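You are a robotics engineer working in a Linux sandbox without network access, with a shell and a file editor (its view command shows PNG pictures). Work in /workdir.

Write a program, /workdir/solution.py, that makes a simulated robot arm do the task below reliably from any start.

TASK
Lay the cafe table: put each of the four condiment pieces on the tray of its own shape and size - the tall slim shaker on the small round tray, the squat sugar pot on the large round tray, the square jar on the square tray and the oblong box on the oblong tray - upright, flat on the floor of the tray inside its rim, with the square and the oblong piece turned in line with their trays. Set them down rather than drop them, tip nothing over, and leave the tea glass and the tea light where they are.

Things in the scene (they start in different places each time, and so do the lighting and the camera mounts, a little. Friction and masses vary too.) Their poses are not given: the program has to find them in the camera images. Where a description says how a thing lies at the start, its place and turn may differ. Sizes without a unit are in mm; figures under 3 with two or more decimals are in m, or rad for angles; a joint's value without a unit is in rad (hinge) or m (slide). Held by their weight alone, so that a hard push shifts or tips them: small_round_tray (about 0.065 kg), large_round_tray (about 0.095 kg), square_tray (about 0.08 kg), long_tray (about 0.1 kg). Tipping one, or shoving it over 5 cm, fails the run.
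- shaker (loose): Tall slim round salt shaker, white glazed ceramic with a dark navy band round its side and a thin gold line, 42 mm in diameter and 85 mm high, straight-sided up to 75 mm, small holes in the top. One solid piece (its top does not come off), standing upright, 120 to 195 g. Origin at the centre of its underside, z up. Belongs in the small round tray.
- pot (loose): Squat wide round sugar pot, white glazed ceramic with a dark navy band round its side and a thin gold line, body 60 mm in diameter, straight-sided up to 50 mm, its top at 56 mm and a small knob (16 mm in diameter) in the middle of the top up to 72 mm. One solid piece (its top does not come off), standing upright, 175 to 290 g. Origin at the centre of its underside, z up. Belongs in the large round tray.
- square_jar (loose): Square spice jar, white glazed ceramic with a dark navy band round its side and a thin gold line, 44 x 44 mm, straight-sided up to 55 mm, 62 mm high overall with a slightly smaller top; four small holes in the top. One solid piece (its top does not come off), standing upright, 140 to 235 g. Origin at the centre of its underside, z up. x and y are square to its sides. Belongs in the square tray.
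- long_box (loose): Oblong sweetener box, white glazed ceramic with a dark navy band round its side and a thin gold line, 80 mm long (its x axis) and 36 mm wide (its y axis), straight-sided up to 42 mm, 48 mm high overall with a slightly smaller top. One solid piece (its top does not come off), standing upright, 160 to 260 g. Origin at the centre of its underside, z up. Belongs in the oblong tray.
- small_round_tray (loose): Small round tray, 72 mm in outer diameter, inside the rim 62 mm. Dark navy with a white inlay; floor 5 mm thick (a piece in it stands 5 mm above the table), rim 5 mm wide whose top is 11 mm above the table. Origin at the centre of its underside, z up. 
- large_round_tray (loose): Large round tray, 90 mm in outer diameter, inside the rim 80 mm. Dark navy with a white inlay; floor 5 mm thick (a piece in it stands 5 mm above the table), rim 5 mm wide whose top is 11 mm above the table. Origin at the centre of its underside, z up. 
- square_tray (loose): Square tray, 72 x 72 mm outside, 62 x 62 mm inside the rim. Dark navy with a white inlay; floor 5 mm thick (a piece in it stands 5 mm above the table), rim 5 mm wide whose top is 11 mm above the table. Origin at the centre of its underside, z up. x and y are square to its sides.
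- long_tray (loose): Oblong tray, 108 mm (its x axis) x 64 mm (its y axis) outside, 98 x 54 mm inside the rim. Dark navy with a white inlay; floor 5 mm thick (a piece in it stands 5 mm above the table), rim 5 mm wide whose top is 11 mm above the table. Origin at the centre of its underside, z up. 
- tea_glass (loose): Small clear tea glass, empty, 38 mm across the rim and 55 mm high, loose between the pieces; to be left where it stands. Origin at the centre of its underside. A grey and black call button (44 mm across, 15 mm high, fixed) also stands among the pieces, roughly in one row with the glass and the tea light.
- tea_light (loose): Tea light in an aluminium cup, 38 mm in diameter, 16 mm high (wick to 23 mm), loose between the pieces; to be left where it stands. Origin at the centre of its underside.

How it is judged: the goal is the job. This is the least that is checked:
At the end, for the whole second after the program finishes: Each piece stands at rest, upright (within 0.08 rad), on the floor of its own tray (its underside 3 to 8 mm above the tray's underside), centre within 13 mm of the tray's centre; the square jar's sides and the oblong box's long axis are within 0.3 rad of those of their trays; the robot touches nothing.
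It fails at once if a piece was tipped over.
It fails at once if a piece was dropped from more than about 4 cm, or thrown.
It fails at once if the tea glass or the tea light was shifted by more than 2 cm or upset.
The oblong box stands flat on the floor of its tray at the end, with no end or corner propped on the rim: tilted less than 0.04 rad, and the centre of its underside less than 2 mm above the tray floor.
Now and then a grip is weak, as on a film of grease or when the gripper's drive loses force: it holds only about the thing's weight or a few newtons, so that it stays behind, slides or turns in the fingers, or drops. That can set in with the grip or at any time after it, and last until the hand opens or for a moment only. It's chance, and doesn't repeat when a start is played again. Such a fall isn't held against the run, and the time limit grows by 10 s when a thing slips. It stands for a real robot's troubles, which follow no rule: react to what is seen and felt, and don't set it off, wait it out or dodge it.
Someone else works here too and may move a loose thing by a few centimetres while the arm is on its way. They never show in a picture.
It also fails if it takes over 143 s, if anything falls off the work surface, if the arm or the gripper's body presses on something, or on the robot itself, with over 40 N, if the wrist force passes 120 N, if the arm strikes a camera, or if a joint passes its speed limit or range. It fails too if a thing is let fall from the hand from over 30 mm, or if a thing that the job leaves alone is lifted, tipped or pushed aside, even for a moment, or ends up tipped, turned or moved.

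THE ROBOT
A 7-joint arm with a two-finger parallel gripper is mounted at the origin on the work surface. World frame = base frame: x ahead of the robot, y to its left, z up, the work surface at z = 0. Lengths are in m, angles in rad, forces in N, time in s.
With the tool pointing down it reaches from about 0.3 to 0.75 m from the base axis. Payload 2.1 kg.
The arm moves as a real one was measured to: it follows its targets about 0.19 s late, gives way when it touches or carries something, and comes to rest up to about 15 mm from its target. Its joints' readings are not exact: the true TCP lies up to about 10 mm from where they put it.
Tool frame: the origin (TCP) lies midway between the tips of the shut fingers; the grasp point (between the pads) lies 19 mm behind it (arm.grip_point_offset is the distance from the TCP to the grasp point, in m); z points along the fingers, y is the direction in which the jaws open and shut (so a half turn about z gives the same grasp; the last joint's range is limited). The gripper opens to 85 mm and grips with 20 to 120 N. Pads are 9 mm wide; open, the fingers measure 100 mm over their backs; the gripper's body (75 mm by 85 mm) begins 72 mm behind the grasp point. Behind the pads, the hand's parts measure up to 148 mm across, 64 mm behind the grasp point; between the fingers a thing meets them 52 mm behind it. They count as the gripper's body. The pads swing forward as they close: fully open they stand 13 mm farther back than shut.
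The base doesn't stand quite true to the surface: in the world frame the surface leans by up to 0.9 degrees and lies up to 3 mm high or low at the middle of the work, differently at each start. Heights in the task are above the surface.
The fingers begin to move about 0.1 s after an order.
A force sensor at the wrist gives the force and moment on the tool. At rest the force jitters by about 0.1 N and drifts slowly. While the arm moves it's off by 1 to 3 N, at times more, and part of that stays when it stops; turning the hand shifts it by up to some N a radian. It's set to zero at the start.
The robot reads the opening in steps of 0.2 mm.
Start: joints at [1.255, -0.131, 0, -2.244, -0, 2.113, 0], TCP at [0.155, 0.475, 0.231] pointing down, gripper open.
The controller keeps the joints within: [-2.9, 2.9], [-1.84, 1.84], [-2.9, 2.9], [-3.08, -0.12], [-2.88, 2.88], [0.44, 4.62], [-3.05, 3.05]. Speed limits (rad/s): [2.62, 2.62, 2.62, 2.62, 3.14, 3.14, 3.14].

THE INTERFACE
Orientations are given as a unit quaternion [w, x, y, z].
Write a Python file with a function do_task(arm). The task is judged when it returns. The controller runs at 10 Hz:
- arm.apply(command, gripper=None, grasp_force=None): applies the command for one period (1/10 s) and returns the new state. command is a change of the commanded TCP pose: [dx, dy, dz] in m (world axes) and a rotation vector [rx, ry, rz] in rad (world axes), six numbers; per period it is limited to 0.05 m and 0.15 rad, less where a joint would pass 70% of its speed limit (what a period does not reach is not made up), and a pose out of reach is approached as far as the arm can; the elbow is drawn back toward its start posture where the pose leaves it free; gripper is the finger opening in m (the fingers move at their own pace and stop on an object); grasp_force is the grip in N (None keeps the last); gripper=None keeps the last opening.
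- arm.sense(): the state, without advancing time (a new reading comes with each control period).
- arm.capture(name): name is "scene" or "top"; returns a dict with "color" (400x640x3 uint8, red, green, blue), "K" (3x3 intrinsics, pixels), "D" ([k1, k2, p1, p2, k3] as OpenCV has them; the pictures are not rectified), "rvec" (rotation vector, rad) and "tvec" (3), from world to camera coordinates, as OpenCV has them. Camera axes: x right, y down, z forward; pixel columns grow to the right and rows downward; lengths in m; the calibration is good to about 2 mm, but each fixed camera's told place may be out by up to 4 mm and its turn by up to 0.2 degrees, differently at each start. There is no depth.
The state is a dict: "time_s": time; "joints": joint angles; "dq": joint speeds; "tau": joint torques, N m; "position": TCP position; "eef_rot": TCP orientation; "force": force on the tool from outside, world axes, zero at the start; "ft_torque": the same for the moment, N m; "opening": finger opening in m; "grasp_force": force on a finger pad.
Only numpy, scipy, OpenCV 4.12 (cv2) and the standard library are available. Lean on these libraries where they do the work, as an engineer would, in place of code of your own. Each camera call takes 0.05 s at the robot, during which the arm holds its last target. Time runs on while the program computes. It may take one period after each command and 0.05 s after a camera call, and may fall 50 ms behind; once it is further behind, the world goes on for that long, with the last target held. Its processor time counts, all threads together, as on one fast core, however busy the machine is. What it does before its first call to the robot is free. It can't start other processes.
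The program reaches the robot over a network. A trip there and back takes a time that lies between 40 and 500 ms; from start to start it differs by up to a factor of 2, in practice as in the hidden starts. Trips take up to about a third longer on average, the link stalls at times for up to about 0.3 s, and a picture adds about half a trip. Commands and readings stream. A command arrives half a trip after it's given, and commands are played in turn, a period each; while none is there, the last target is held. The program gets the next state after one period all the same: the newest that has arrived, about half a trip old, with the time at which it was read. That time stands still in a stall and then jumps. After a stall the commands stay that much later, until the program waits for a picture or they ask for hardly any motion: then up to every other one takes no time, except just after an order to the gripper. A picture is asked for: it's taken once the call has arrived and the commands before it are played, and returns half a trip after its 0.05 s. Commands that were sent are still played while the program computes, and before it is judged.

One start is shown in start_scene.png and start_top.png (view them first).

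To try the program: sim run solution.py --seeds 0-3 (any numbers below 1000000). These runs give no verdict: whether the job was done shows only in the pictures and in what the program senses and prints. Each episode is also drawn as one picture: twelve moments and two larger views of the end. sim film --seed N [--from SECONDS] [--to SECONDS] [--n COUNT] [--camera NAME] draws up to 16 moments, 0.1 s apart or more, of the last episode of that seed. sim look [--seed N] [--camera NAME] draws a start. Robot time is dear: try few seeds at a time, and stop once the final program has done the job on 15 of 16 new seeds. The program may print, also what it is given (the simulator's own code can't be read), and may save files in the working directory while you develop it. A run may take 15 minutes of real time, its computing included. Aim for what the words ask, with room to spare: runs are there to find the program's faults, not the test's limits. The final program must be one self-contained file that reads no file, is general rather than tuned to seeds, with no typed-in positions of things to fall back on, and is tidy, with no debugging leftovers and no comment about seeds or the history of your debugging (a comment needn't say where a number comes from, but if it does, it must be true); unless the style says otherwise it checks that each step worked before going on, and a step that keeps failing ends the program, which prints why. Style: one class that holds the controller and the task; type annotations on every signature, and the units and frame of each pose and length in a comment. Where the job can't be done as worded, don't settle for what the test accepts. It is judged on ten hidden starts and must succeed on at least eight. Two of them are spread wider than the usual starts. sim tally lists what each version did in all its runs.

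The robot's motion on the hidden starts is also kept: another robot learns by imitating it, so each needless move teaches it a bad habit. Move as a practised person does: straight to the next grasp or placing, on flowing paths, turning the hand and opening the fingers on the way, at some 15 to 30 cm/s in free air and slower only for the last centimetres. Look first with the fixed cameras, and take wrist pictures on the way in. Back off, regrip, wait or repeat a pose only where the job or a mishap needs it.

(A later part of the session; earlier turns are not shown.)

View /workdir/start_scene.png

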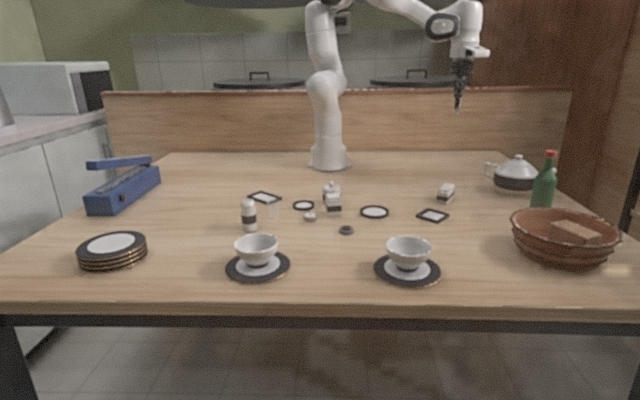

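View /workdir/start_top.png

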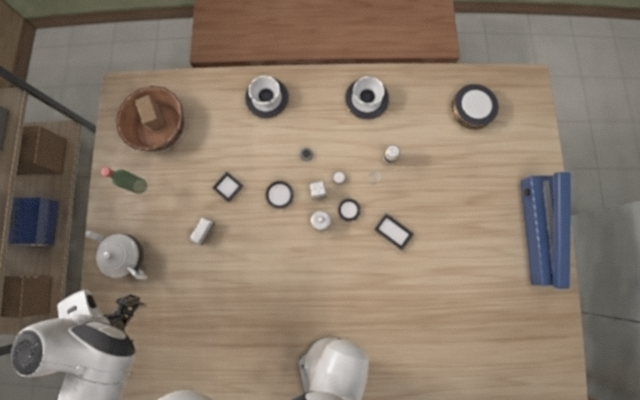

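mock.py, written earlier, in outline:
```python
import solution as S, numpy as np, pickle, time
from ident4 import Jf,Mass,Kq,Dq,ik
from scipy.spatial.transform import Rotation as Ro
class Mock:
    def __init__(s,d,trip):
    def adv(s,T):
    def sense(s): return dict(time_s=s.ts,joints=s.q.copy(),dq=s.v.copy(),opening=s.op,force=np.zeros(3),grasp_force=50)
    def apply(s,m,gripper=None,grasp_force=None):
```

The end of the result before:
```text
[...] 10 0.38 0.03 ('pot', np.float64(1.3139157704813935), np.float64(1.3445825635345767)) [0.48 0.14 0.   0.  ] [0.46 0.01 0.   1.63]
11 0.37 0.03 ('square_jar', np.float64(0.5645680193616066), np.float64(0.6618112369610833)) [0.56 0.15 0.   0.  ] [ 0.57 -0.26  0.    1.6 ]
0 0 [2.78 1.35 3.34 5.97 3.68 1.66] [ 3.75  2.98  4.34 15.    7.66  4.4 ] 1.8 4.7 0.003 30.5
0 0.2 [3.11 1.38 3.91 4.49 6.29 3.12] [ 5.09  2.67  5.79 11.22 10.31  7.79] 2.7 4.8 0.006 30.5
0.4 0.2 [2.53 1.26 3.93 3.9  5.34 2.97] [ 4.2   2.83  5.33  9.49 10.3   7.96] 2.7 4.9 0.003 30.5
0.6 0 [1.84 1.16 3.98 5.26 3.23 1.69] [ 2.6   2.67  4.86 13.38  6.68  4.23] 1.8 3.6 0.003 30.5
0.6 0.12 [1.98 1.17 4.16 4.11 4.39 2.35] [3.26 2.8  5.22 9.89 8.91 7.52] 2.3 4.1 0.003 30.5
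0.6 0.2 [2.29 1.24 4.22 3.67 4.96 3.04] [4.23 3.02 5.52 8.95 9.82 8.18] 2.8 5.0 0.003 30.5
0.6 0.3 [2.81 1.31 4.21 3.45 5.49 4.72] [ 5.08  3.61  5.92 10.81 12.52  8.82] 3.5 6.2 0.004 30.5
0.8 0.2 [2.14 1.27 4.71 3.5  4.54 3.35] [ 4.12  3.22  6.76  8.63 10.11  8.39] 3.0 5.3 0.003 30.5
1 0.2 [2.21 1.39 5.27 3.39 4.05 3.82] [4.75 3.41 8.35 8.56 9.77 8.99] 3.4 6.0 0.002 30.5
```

```bash
cd /workdir; cat > mock2.py <<'E'
from mock import *
from multiprocessing import Pool
np.set_printoptions(linewidth=200,suppress=True,precision=2)
TL=[]
for i in range(5):
    d=pickle.load(open(f'data/start{i}.pkl','rb'));t=S.TableLayer(Mock(d,.12));t.survey();TL.append((d,t.cameras,t.errors,t.poses))
F0=S.FRICTION.copy()
def ev(a,show=False):
    S.LEAD,S.GAIN,f=a;S.FRICTION=F0*f
    E=[];W=[];V=[]
    for i,(d,c,e,P) in enumerate(TL):
        m=Mock(d,.1+.02*i);t=S.TableLayer(m);t.cameras,t.errors,t.poses=c,e,dict(P)
        if show:
            o=t.step
            def st(*a,**k): o(*a,**k);print(t.pose*1e3,t.hand_pose()*1e3,t.trim*1e3,t.rubbing)
            t.step=st
        for n in S.PIECES:
          for pose in (P[n],t.seat(n)):
            g=t.over(n,pose,t.pose[3]*.5,.07);t.travel(g);m.capture('top');t.state=m.sense();V.append(t.hand_speed());g=g.copy();g[2]=.02;g[:2]+=np.random.RandomState(i).randn(2)*.002;w=[]
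            t.follow(t.descent(g,.003),lambda:w.append(np.linalg.norm((t.hand_pose()-g)[:2])*(t.hand_pose()[2]<.052)) );t.hold();m.capture('top');t.hold()
            E.append(S.twist(S.downward(g),t.links(m.q)[7])*1e3);W.append(max(w)*1e3)
          if show: return
    return a,np.mean(E,0)[:3],np.sqrt(np.mean(np.square(E),0)),np.abs(E).max(0),np.mean(W).round(1),np.max(W).round(1),np.mean(V).round(3),round(m.t,1)
if __name__=='__main__':
  for r in Pool(4).map(ev,[(l,g,f) for l in (.3,.6) for g in (0,.1) for f in (0,.3,.5,.7,1)]): print(*r)
  ev((.6,.1,.7),True)
E
OPENBLAS_NUM_THREADS=1 python mock2.py
```

```text
(0.3, 0, 0) [-6.46  0.02  1.47] [ 6.63  2.55  1.58  8.4  16.    7.73] [ 8.62  5.64  2.49 16.07 22.32 15.7 ] 6.9 11.0 0.004 29.0
(0.3, 0, 0.3) [-4.89 -0.07  0.09] [ 5.06  1.92  0.64  7.18 12.3   5.5 ] [ 7.08  4.32  1.33 13.49 18.1  12.41] 4.8 8.7 0.004 29.0
(0.3, 0, 0.5) [-3.8  -0.11 -0.79] [3.93 1.54 1.03 6.49 9.74 4.02] [ 5.82  3.38  2.07 11.98 14.81  9.67] 3.5 6.9 0.004 29.0
(0.3, 0, 0.7) [-2.73 -0.14 -1.62] [2.84 1.25 1.76 5.88 7.04 2.67] [ 4.38  2.57  2.86 12.68 11.24  6.74] 2.3 5.1 0.005 29.0
(0.3, 0, 1) [-1.16 -0.16 -2.74] [1.52 1.1  2.84 5.16 2.97 1.66] [ 2.52  2.67  3.98 13.47  6.15  4.55] 1.4 3.1 0.005 29.0
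(0.3, 0.1, 0) [-4.03  0.12  1.3 ] [ 4.26  1.86  1.46  6.87 15.46  3.85] [ 6.92  3.99  3.11 18.15 25.03 12.71] 6.0 9.8 0.007 29.0
(0.3, 0.1, 0.3) [-3.08  0.01 -0.03] [ 3.27  1.51  0.63  5.76 11.46  3.11] [ 5.09  3.66  1.31 15.34 17.11  9.2 ] 4.3 7.5 0.006 29.0
(0.3, 0.1, 0.5) [-2.41 -0.07 -0.97] [2.64 1.28 1.22 5.27 9.12 2.76] [ 4.12  3.12  2.43 12.84 14.83  7.32] 3.2 5.9 0.006 29.0
(0.3, 0.1, 0.7) [-1.7  -0.13 -1.81] [1.95 1.14 1.99 5.01 6.78 2.53] [ 3.55  3.21  3.4  10.3  11.12  5.86] 2.1 4.0 0.006 29.0
(0.3, 0.1, 1) [-0.72 -0.18 -2.86] [1.37 1.09 2.99 4.42 3.34 2.35] [ 2.82  3.26  4.56 11.4   6.03  6.49] 1.8 3.3 0.006 29.0
(0.6, 0, 0) [-6.03  0.    1.17] [ 6.2   2.38  1.33  8.23 15.67  7.44] [ 8.04  5.38  2.2  15.41 22.01 15.46] 6.8 10.8 0.003 29.0
(0.6, 0, 0.3) [-4.5  -0.08 -0.27] [ 4.66  1.77  0.74  6.93 12.01  5.2 ] [ 6.45  4.02  1.88 12.75 17.79 12.25] 4.8 8.4 0.003 29.0
(0.6, 0, 0.5) [-3.46 -0.12 -1.18] [3.58 1.41 1.38 6.18 9.46 3.78] [ 5.2   3.06  2.58 11.53 14.48  9.56] 3.5 6.6 0.003 29.0
(0.6, 0, 0.7) [-2.37 -0.15 -2.  ] [2.49 1.16 2.14 5.53 6.73 2.45] [ 3.81  2.7   3.37 11.97 10.9   6.67] 2.4 4.9 0.003 29.0
(0.6, 0, 1) [-0.74 -0.17 -3.14] [1.26 1.1  3.24 4.86 2.74 1.71] [ 2.14  2.51  4.51 12.72  5.55  5.04] 1.5 3.0 0.003 29.0
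(0.6, 0.1, 0) [-3.6   0.06  1.03] [ 3.8   1.7   1.16  6.71 14.53  3.51] [ 6.24  3.79  2.   17.85 23.77 10.59] 6.0 9.9 0.004 29.0
(0.6, 0.1, 0.3) [-2.65 -0.04 -0.33] [ 2.83  1.35  0.7   5.48 10.55  2.93] [ 4.28  3.28  1.6  14.62 16.09  8.81] 4.3 7.4 0.003 29.0
(0.6, 0.1, 0.5) [-2.07 -0.11 -1.32] [2.28 1.16 1.51 4.97 8.36 2.68] [ 3.82  2.98  2.82 11.95 14.11  6.92] 3.1 5.8 0.003 29.0
(0.6, 0.1, 0.7) [-1.37 -0.19 -2.16] [1.64 1.04 2.31 4.64 6.11 2.45] [ 2.78  3.04  3.6   9.65 10.44  5.21] 2.1 3.9 0.003 29.0
(0.6, 0.1, 1) [-0.36 -0.22 -3.24] [1.23 1.04 3.36 4.03 2.82 2.37] [ 2.43  3.12  4.7  10.69  5.12  7.  ] 1.8 3.1 0.004 29.0
[ 156.83  474.19  230.01 1252.78] [ 156.72  477.15  218.97 1254.87] [0. 0. 0. 0. 0. 0.] [-0.81 -1.   -1.   -1.    0.89 -1.   -1.  ]
[ 162.84  470.79  230.01 1244.52] [ 157.18  476.96  219.22 1253.88] [0. 0. 0. 0. 0. 0.] [-1.   -1.   -1.   -1.    0.93 -1.   -1.  ]
[ 174.84  463.97  230.01 1228.01] [ 160.68  475.87  221.18 1246.7 ] [0. 0. 0. 0. 0. 0.] [-1.   -1.   -1.   -1.    0.05 -1.   -1.  ]
[ 192.85  453.75  230.01 1203.24] [ 169.74  471.92  224.17 1229.86] [0. 0. 0. 0. 0. 0.] [-1. -1. -1. -1. -1. -1. -1.]
[ 215.25  441.04  230.01 1172.42] [ 185.53  463.58  226.85 1206.01] [0. 0. 0. 0. 0. 0.] [-1. -1. -1. -1. -1. -1. -1.]
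[ 239.26  427.42  230.01 1139.4 ] [ 207.52  451.19  228.76 1175.86] [0. 0. 0. 0. 0. 0.] [-1. -1. -1. -1. -1. -1. -1.]
[ 263.27  413.79  230.01 1106.37] [ 233.06  436.24  229.92 1142.07] [0. 0. 0. 0. 0. 0.] [-1.   -0.41 -1.    0.04 -1.   -1.   -1.  ]
[ 287.28  400.17  230.01 1073.35] [ 258.92  420.89  230.42 1107.45] [0. 0. 0. 0. 0. 0.] [-1.  1. -1.  1. -1. -1. -1.]
[ 311.29  386.54  230.01 1040.32] [ 282.72  405.23  230.32 1073.68] [0. 0. 0. 0. 0. 0.] [-1.  1. -1.  1. -1. -1. -1.]
[ 335.31  372.92  230.01 1007.29] [ 305.05  390.05  230.58 1040.81] [0. 0. 0. 0. 0. 0.] [-1.  1. -1.  1. -1. -1. -1.]
[359.32 359.29 230.01 974.27] [ 327.62  375.87  231.26 1008.2 ] [0. 0. 0. 0. 0. 0.] [-1.    1.   -1.    1.   -0.26 -1.   -1.  ]
[383.33 345.67 230.01 941.24] [351.02 362.17 231.85 975.53] [0. 0. 0. 0. 0. 0.] [-1.  1. -1.  1.  1. -1. -1.]
[407.34 332.04 230.01 908.22] [375.23 348.26 232.06 942.88] [0. 0. 0. 0. 0. 0.] [-1.  1. -1.  1.  1. -1. -1.]
[431.35 318.41 228.1  875.19] [399.86 333.8  231.87 910.55] [0. 0. 0. 0. 0. 0.] [-1.  1. -1.  1.  1. -1. -1.]
[455.36 304.79 221.19 842.16] [424.22 319.22 230.67 878.15] [0. 0. 0. 0. 0. 0.] [-1.  1. -1.  1.  1.  1. -1.]
[479.37 291.16 208.1  809.14] [446.8  305.15 226.59 845.05] [0. 0. 0. 0. 0. 0.] [-1.  1. -1.  1.  1.  1. -1.]
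[503.38 277.54 190.01 776.11] [468.83 291.42 217.61 812.17] [0. 0. 0. 0. 0. 0.] [-1.  1. -1.  1.  1.  1. -1.]
[527.39 263.91 170.01 743.09] [492.46 278.34 202.56 778.99] [0. 0. 0. 0. 0. 0.] [-1.  1. -1.  1.  1.  1. -1.]
[551.4  250.29 150.   710.06] [516.23 264.72 182.52 745.44] [0. 0. 0. 0. 0. 0.] [-1.  1. -1.  1.  1.  1. -1.]
[573.8  237.58 130.   679.25] [539.77 250.67 160.35 712.1 ] [0. 0. 0. 0. 0. 0.] [-1.   1.   0.8  1.   1.   1.  -1. ]
[591.81 227.36 110.   654.48] [562.42 237.05 138.22 680.92] [0. 0. 0. 0. 0. 0.] [-1.  1.  1.  1.  1.  1. -1.]
[603.82 220.54  91.91 637.96] [582.5  224.62 116.99 655.01] [0. 0. 0. 0. 0. 0.] [-1.  1.  1.  1.  1.  1. -1.]
[609.82 217.14  78.82 629.71] [597.61 214.91  97.15 636.94] [ 0.35  0.57 -0.    0.32 -0.22  0.75] [-1.  1.  1.  1.  1.  1. -1.]
[611.43 216.23  71.91 627.49] [606.38 209.67  80.36 627.54] [ 0.69  1.25 -0.05  1.1  -0.4   1.25] [-1.    1.    1.    1.    0.52  1.   -0.49]
[611.43 216.23  70.   627.49] [609.79 208.81  69.12 625.81] [ 1.01  1.99 -0.1   2.24 -0.66  1.51] [-1.    1.    1.    0.59 -1.    1.    1.  ]
[612.31 216.43  68.28 627.49] [611.52 215.35  66.44 633.21] [ 1.13  2.21  0.4   3.45 -1.05  1.05] [-1.  1.  1.  1. -1.  1.  1.]
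[614.07 216.83  62.4  627.49] [612.42 216.2   67.13 633.32] [ 1.21  2.3   0.59  4.48 -1.13  0.48] [-1.  1.  1.  1. -1.  1.  1.]
[614.95 217.03  52.38 627.49] [612.63 217.04  65.99 632.89] [ 1.23  2.32  0.6   5.33 -1.04 -0.11] [-1.  1.  1.  1. -1.  1.  1.]
[614.95 217.03  40.63 627.49] [613.41 217.33  60.75 631.9 ] [ 1.27  2.26  0.61  5.86 -1.08 -0.65] [-1.    1.    1.    0.1  -0.85  1.    0.88]
[614.95 217.03  30.6  627.49] [614.55 217.17  50.73 630.96] [ 1.36  2.2   0.61  6.15 -1.1  -1.09] [-1.    1.    1.   -0.24 -1.    1.    1.  ]
[614.95 217.03  23.22 627.49] [614.89 216.66  38.17 630.34] [ 1.4   2.17  0.61  6.37 -0.97 -1.44] [-1.    1.    1.   -0.26 -1.    1.    1.  ]
[614.95 217.03  20.   627.49] [614.4  216.22  26.67 630.  ] [ 1.41  2.19  0.61  6.7  -0.87 -1.72] [-1.    1.    1.   -0.25 -1.    1.    1.  ]
[614.95 217.03  20.   627.49] [613.57 216.22  19.33 629.64] [ 1.47  2.25  0.61  7.16 -0.98 -1.98] [-1.    0.63  1.   -0.32 -1.    1.    1.  ]
[614.95 217.03  20.   627.49] [613.86 217.2   17.51 627.51] [ 1.61  2.31  0.68  7.59 -1.36 -2.2 ] [-1.    0.29  1.   -0.39 -1.    1.    1.  ]
[614.95 217.03  22.56 627.49] [614.07 217.55  17.66 627.15] [ 1.72  2.29  0.93  7.45 -1.78 -2.2 ] [-1.   -1.    1.   -0.54 -1.   -0.97  1.  ]
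[614.95 217.03  31.31 627.49] [614.46 218.31  18.88 627.01] [ 1.81  2.23  1.16  7.17 -2.15 -2.17] [-1.   -1.    1.   -0.66 -1.   -1.    1.  ]
[614.95 217.03  46.25 627.49] [616.23 219.09  24.4  628.01] [ 1.86  2.1   1.27  6.65 -2.42 -2.12] [-1.   -1.    1.   -0.09 -1.   -1.    1.  ]
[614.95 217.03  63.75 627.49] [616.56 219.25  35.68 628.7 ] [ 1.74  1.89  1.27  5.93 -2.12 -2.17] [-1. -1.  1.  1. -1. -1.  1.]
[614.31 215.29  78.69 625.88] [616.46 219.47  52.76 628.89] [ 1.57  1.68  1.27  5.26 -1.71 -2.29] [-1.   -1.    1.    0.88 -1.   -1.    1.  ]
[611.91 208.82  87.44 619.84] [616.79 219.06  72.   627.37] [ 1.26  1.34  1.02  4.21 -1.37 -1.83] [-1. -1.  1. -1. -1. -1.  1.]
[607.1  195.86  90.   607.78] [616.98 215.64  87.87 622.42] [ 1.01  1.07  0.81  3.37 -1.09 -1.46] [-1.   -1.   -0.04 -1.   -1.    1.   -0.76]
[599.88 176.44  90.   589.68] [614.44 205.67  95.56 612.83] [ 0.81  0.86  0.65  2.69 -0.87 -1.17] [-1. -1. -1. -1. -1.  1. -1.]
[590.91 152.27  90.   567.16] [606.95 187.49  95.81 593.83] [ 0.64  0.69  0.52  2.15 -0.7  -0.94] [-1. -1. -1. -1. -1.  1. -1.]
[581.29 126.37  90.   543.02] [598.76 163.84  92.91 568.09] [ 0.52  0.55  0.42  1.72 -0.56 -0.75] [-1. -1. -1. -1. -1.  1. -1.]
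[571.67 100.47  90.   518.89] [589.42 136.64  90.18 542.29] [ 0.41  0.44  0.33  1.38 -0.45 -0.6 ] [-1. -1. -1. -1. -1.  1. -1.]
[562.05  74.56  90.   494.76] [579.44 108.43  89.05 516.8 ] [ 0.33  0.35  0.27  1.1  -0.36 -0.48] [-1. -1. -1. -1. -1.  1. -1.]
[552.43  48.66  90.   470.62] [569.27  80.93  89.25 491.9 ] [ 0.26  0.28  0.21  0.88 -0.29 -0.38] [-1. -1. -1. -1. -1.  1. -1.]
[542.81  22.76  90.   446.49] [559.06  54.45  89.91 467.57] [ 0.21  0.23  0.17  0.71 -0.23 -0.31] [-1. -1. -1. -1. -1.  1. -1.]
[533.19  -3.14  90.   422.35] [548.85  28.54  90.43 443.55] [ 0.17  0.18  0.14  0.56 -0.18 -0.25] [-1. -1. -1. -1. -1.  1. -1.]
[523.57 -29.05  90.   398.22] [538.68   2.77  90.64 419.59] [ 0.14  0.14  0.11  0.45 -0.15 -0.2 ] [-1. -1. -1. -1. -1.  1. -1.]
[513.95 -54.95  90.   374.08] [528.57 -23.09  90.63 395.53] [ 0.11  0.12  0.09  0.36 -0.12 -0.16] [-1. -1. -1. -1. -1.  1. -1.]
[504.98 -79.12  88.09 351.57] [518.58 -48.91  90.42 371.53] [ 0.09  0.09  0.07  0.29 -0.09 -0.13] [-1. -1. -1. -1. -1.  1. -1.]
[497.76 -98.54  83.09 333.46] [509.09 -73.78  89.44 348.58] [ 0.07  0.07  0.06  0.23 -0.08 -0.1 ] [-1.    0.02 -1.   -1.    0.81  1.   -1.  ]
[ 492.95 -111.49   76.91  321.4 ] [500.86 -95.79  86.19 329.78] [ 0.06  0.06  0.04  0.19 -0.06 -0.08] [-1.  1. -1. -1.  1.  1. -1.]
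[ 490.55 -117.97   71.91  315.36] [ 493.88 -111.86   81.42  317.35] [-0.12  0.14 -0.13 -0.17 -0.53  0.62] [-1.  1.  1. -1.  1.  1. -1.]
[ 489.9  -119.7    70.    313.75] [ 489.26 -120.63   76.46  311.48] [-0.16  0.31 -0.47 -0.39 -0.92  1.15] [-1.  1.  1. -1.  1.  1. -1.]
[ 490.79 -119.5    68.28  313.75] [ 487.68 -120.42   70.29  315.93] [ 0.11  0.53 -0.53 -0.2  -1.53  1.22] [-1.    1.    1.    0.08  1.    1.   -0.92]
[ 492.55 -119.1    62.4   313.75] [ 488.27 -119.36   69.74  317.72] [ 0.33  0.6  -0.54 -0.03 -2.11  1.  ] [-1.  1.  1.  1.  1.  1. -1.]
[ 493.43 -118.9    52.38  313.75] [ 489.82 -118.55   67.03  317.17] [ 0.49  0.55 -0.5   0.13 -2.6   0.6 ] [-1.  1.  1.  1.  1.  1. -1.]
[ 493.43 -118.9    40.63  313.75] [ 491.79 -117.93   60.26  314.32] [ 0.62  0.46 -0.47  0.29 -2.75  0.25] [-1.    1.    1.    0.24  1.    1.   -1.  ]
[ 493.43 -118.9    30.6   313.75] [ 492.95 -117.76   49.49  313.15] [ 0.72  0.33 -0.46  0.42 -2.52  0.2 ] [-1.    1.    1.    0.02  1.    1.   -1.  ]
[ 493.43 -118.9    23.22  313.75] [ 492.76 -118.07   37.04  312.95] [ 0.77  0.21 -0.46  0.54 -2.13  0.26] [-1.   1.   1.   0.1  1.   1.  -1. ]
[ 493.43 -118.9    20.    313.75] [ 491.62 -118.45   26.07  313.16] [ 0.84  0.1  -0.46  0.75 -1.93  0.34] [-1.    1.    1.    0.15  1.    1.   -1.  ]
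[ 493.43 -118.9    20.    313.75] [ 490.33 -118.64   19.21  313.52] [ 1.03  0.04 -0.46  1.08 -2.14  0.4 ] [-1.    0.76  1.    0.06 -0.79  1.    0.32]
[ 493.43 -118.9    20.    313.75] [ 490.89 -119.27   17.79  312.74] [ 1.34  0.   -0.38  1.47 -2.77  0.42] [-1.    0.54  1.   -0.   -1.    1.    1.  ]
```

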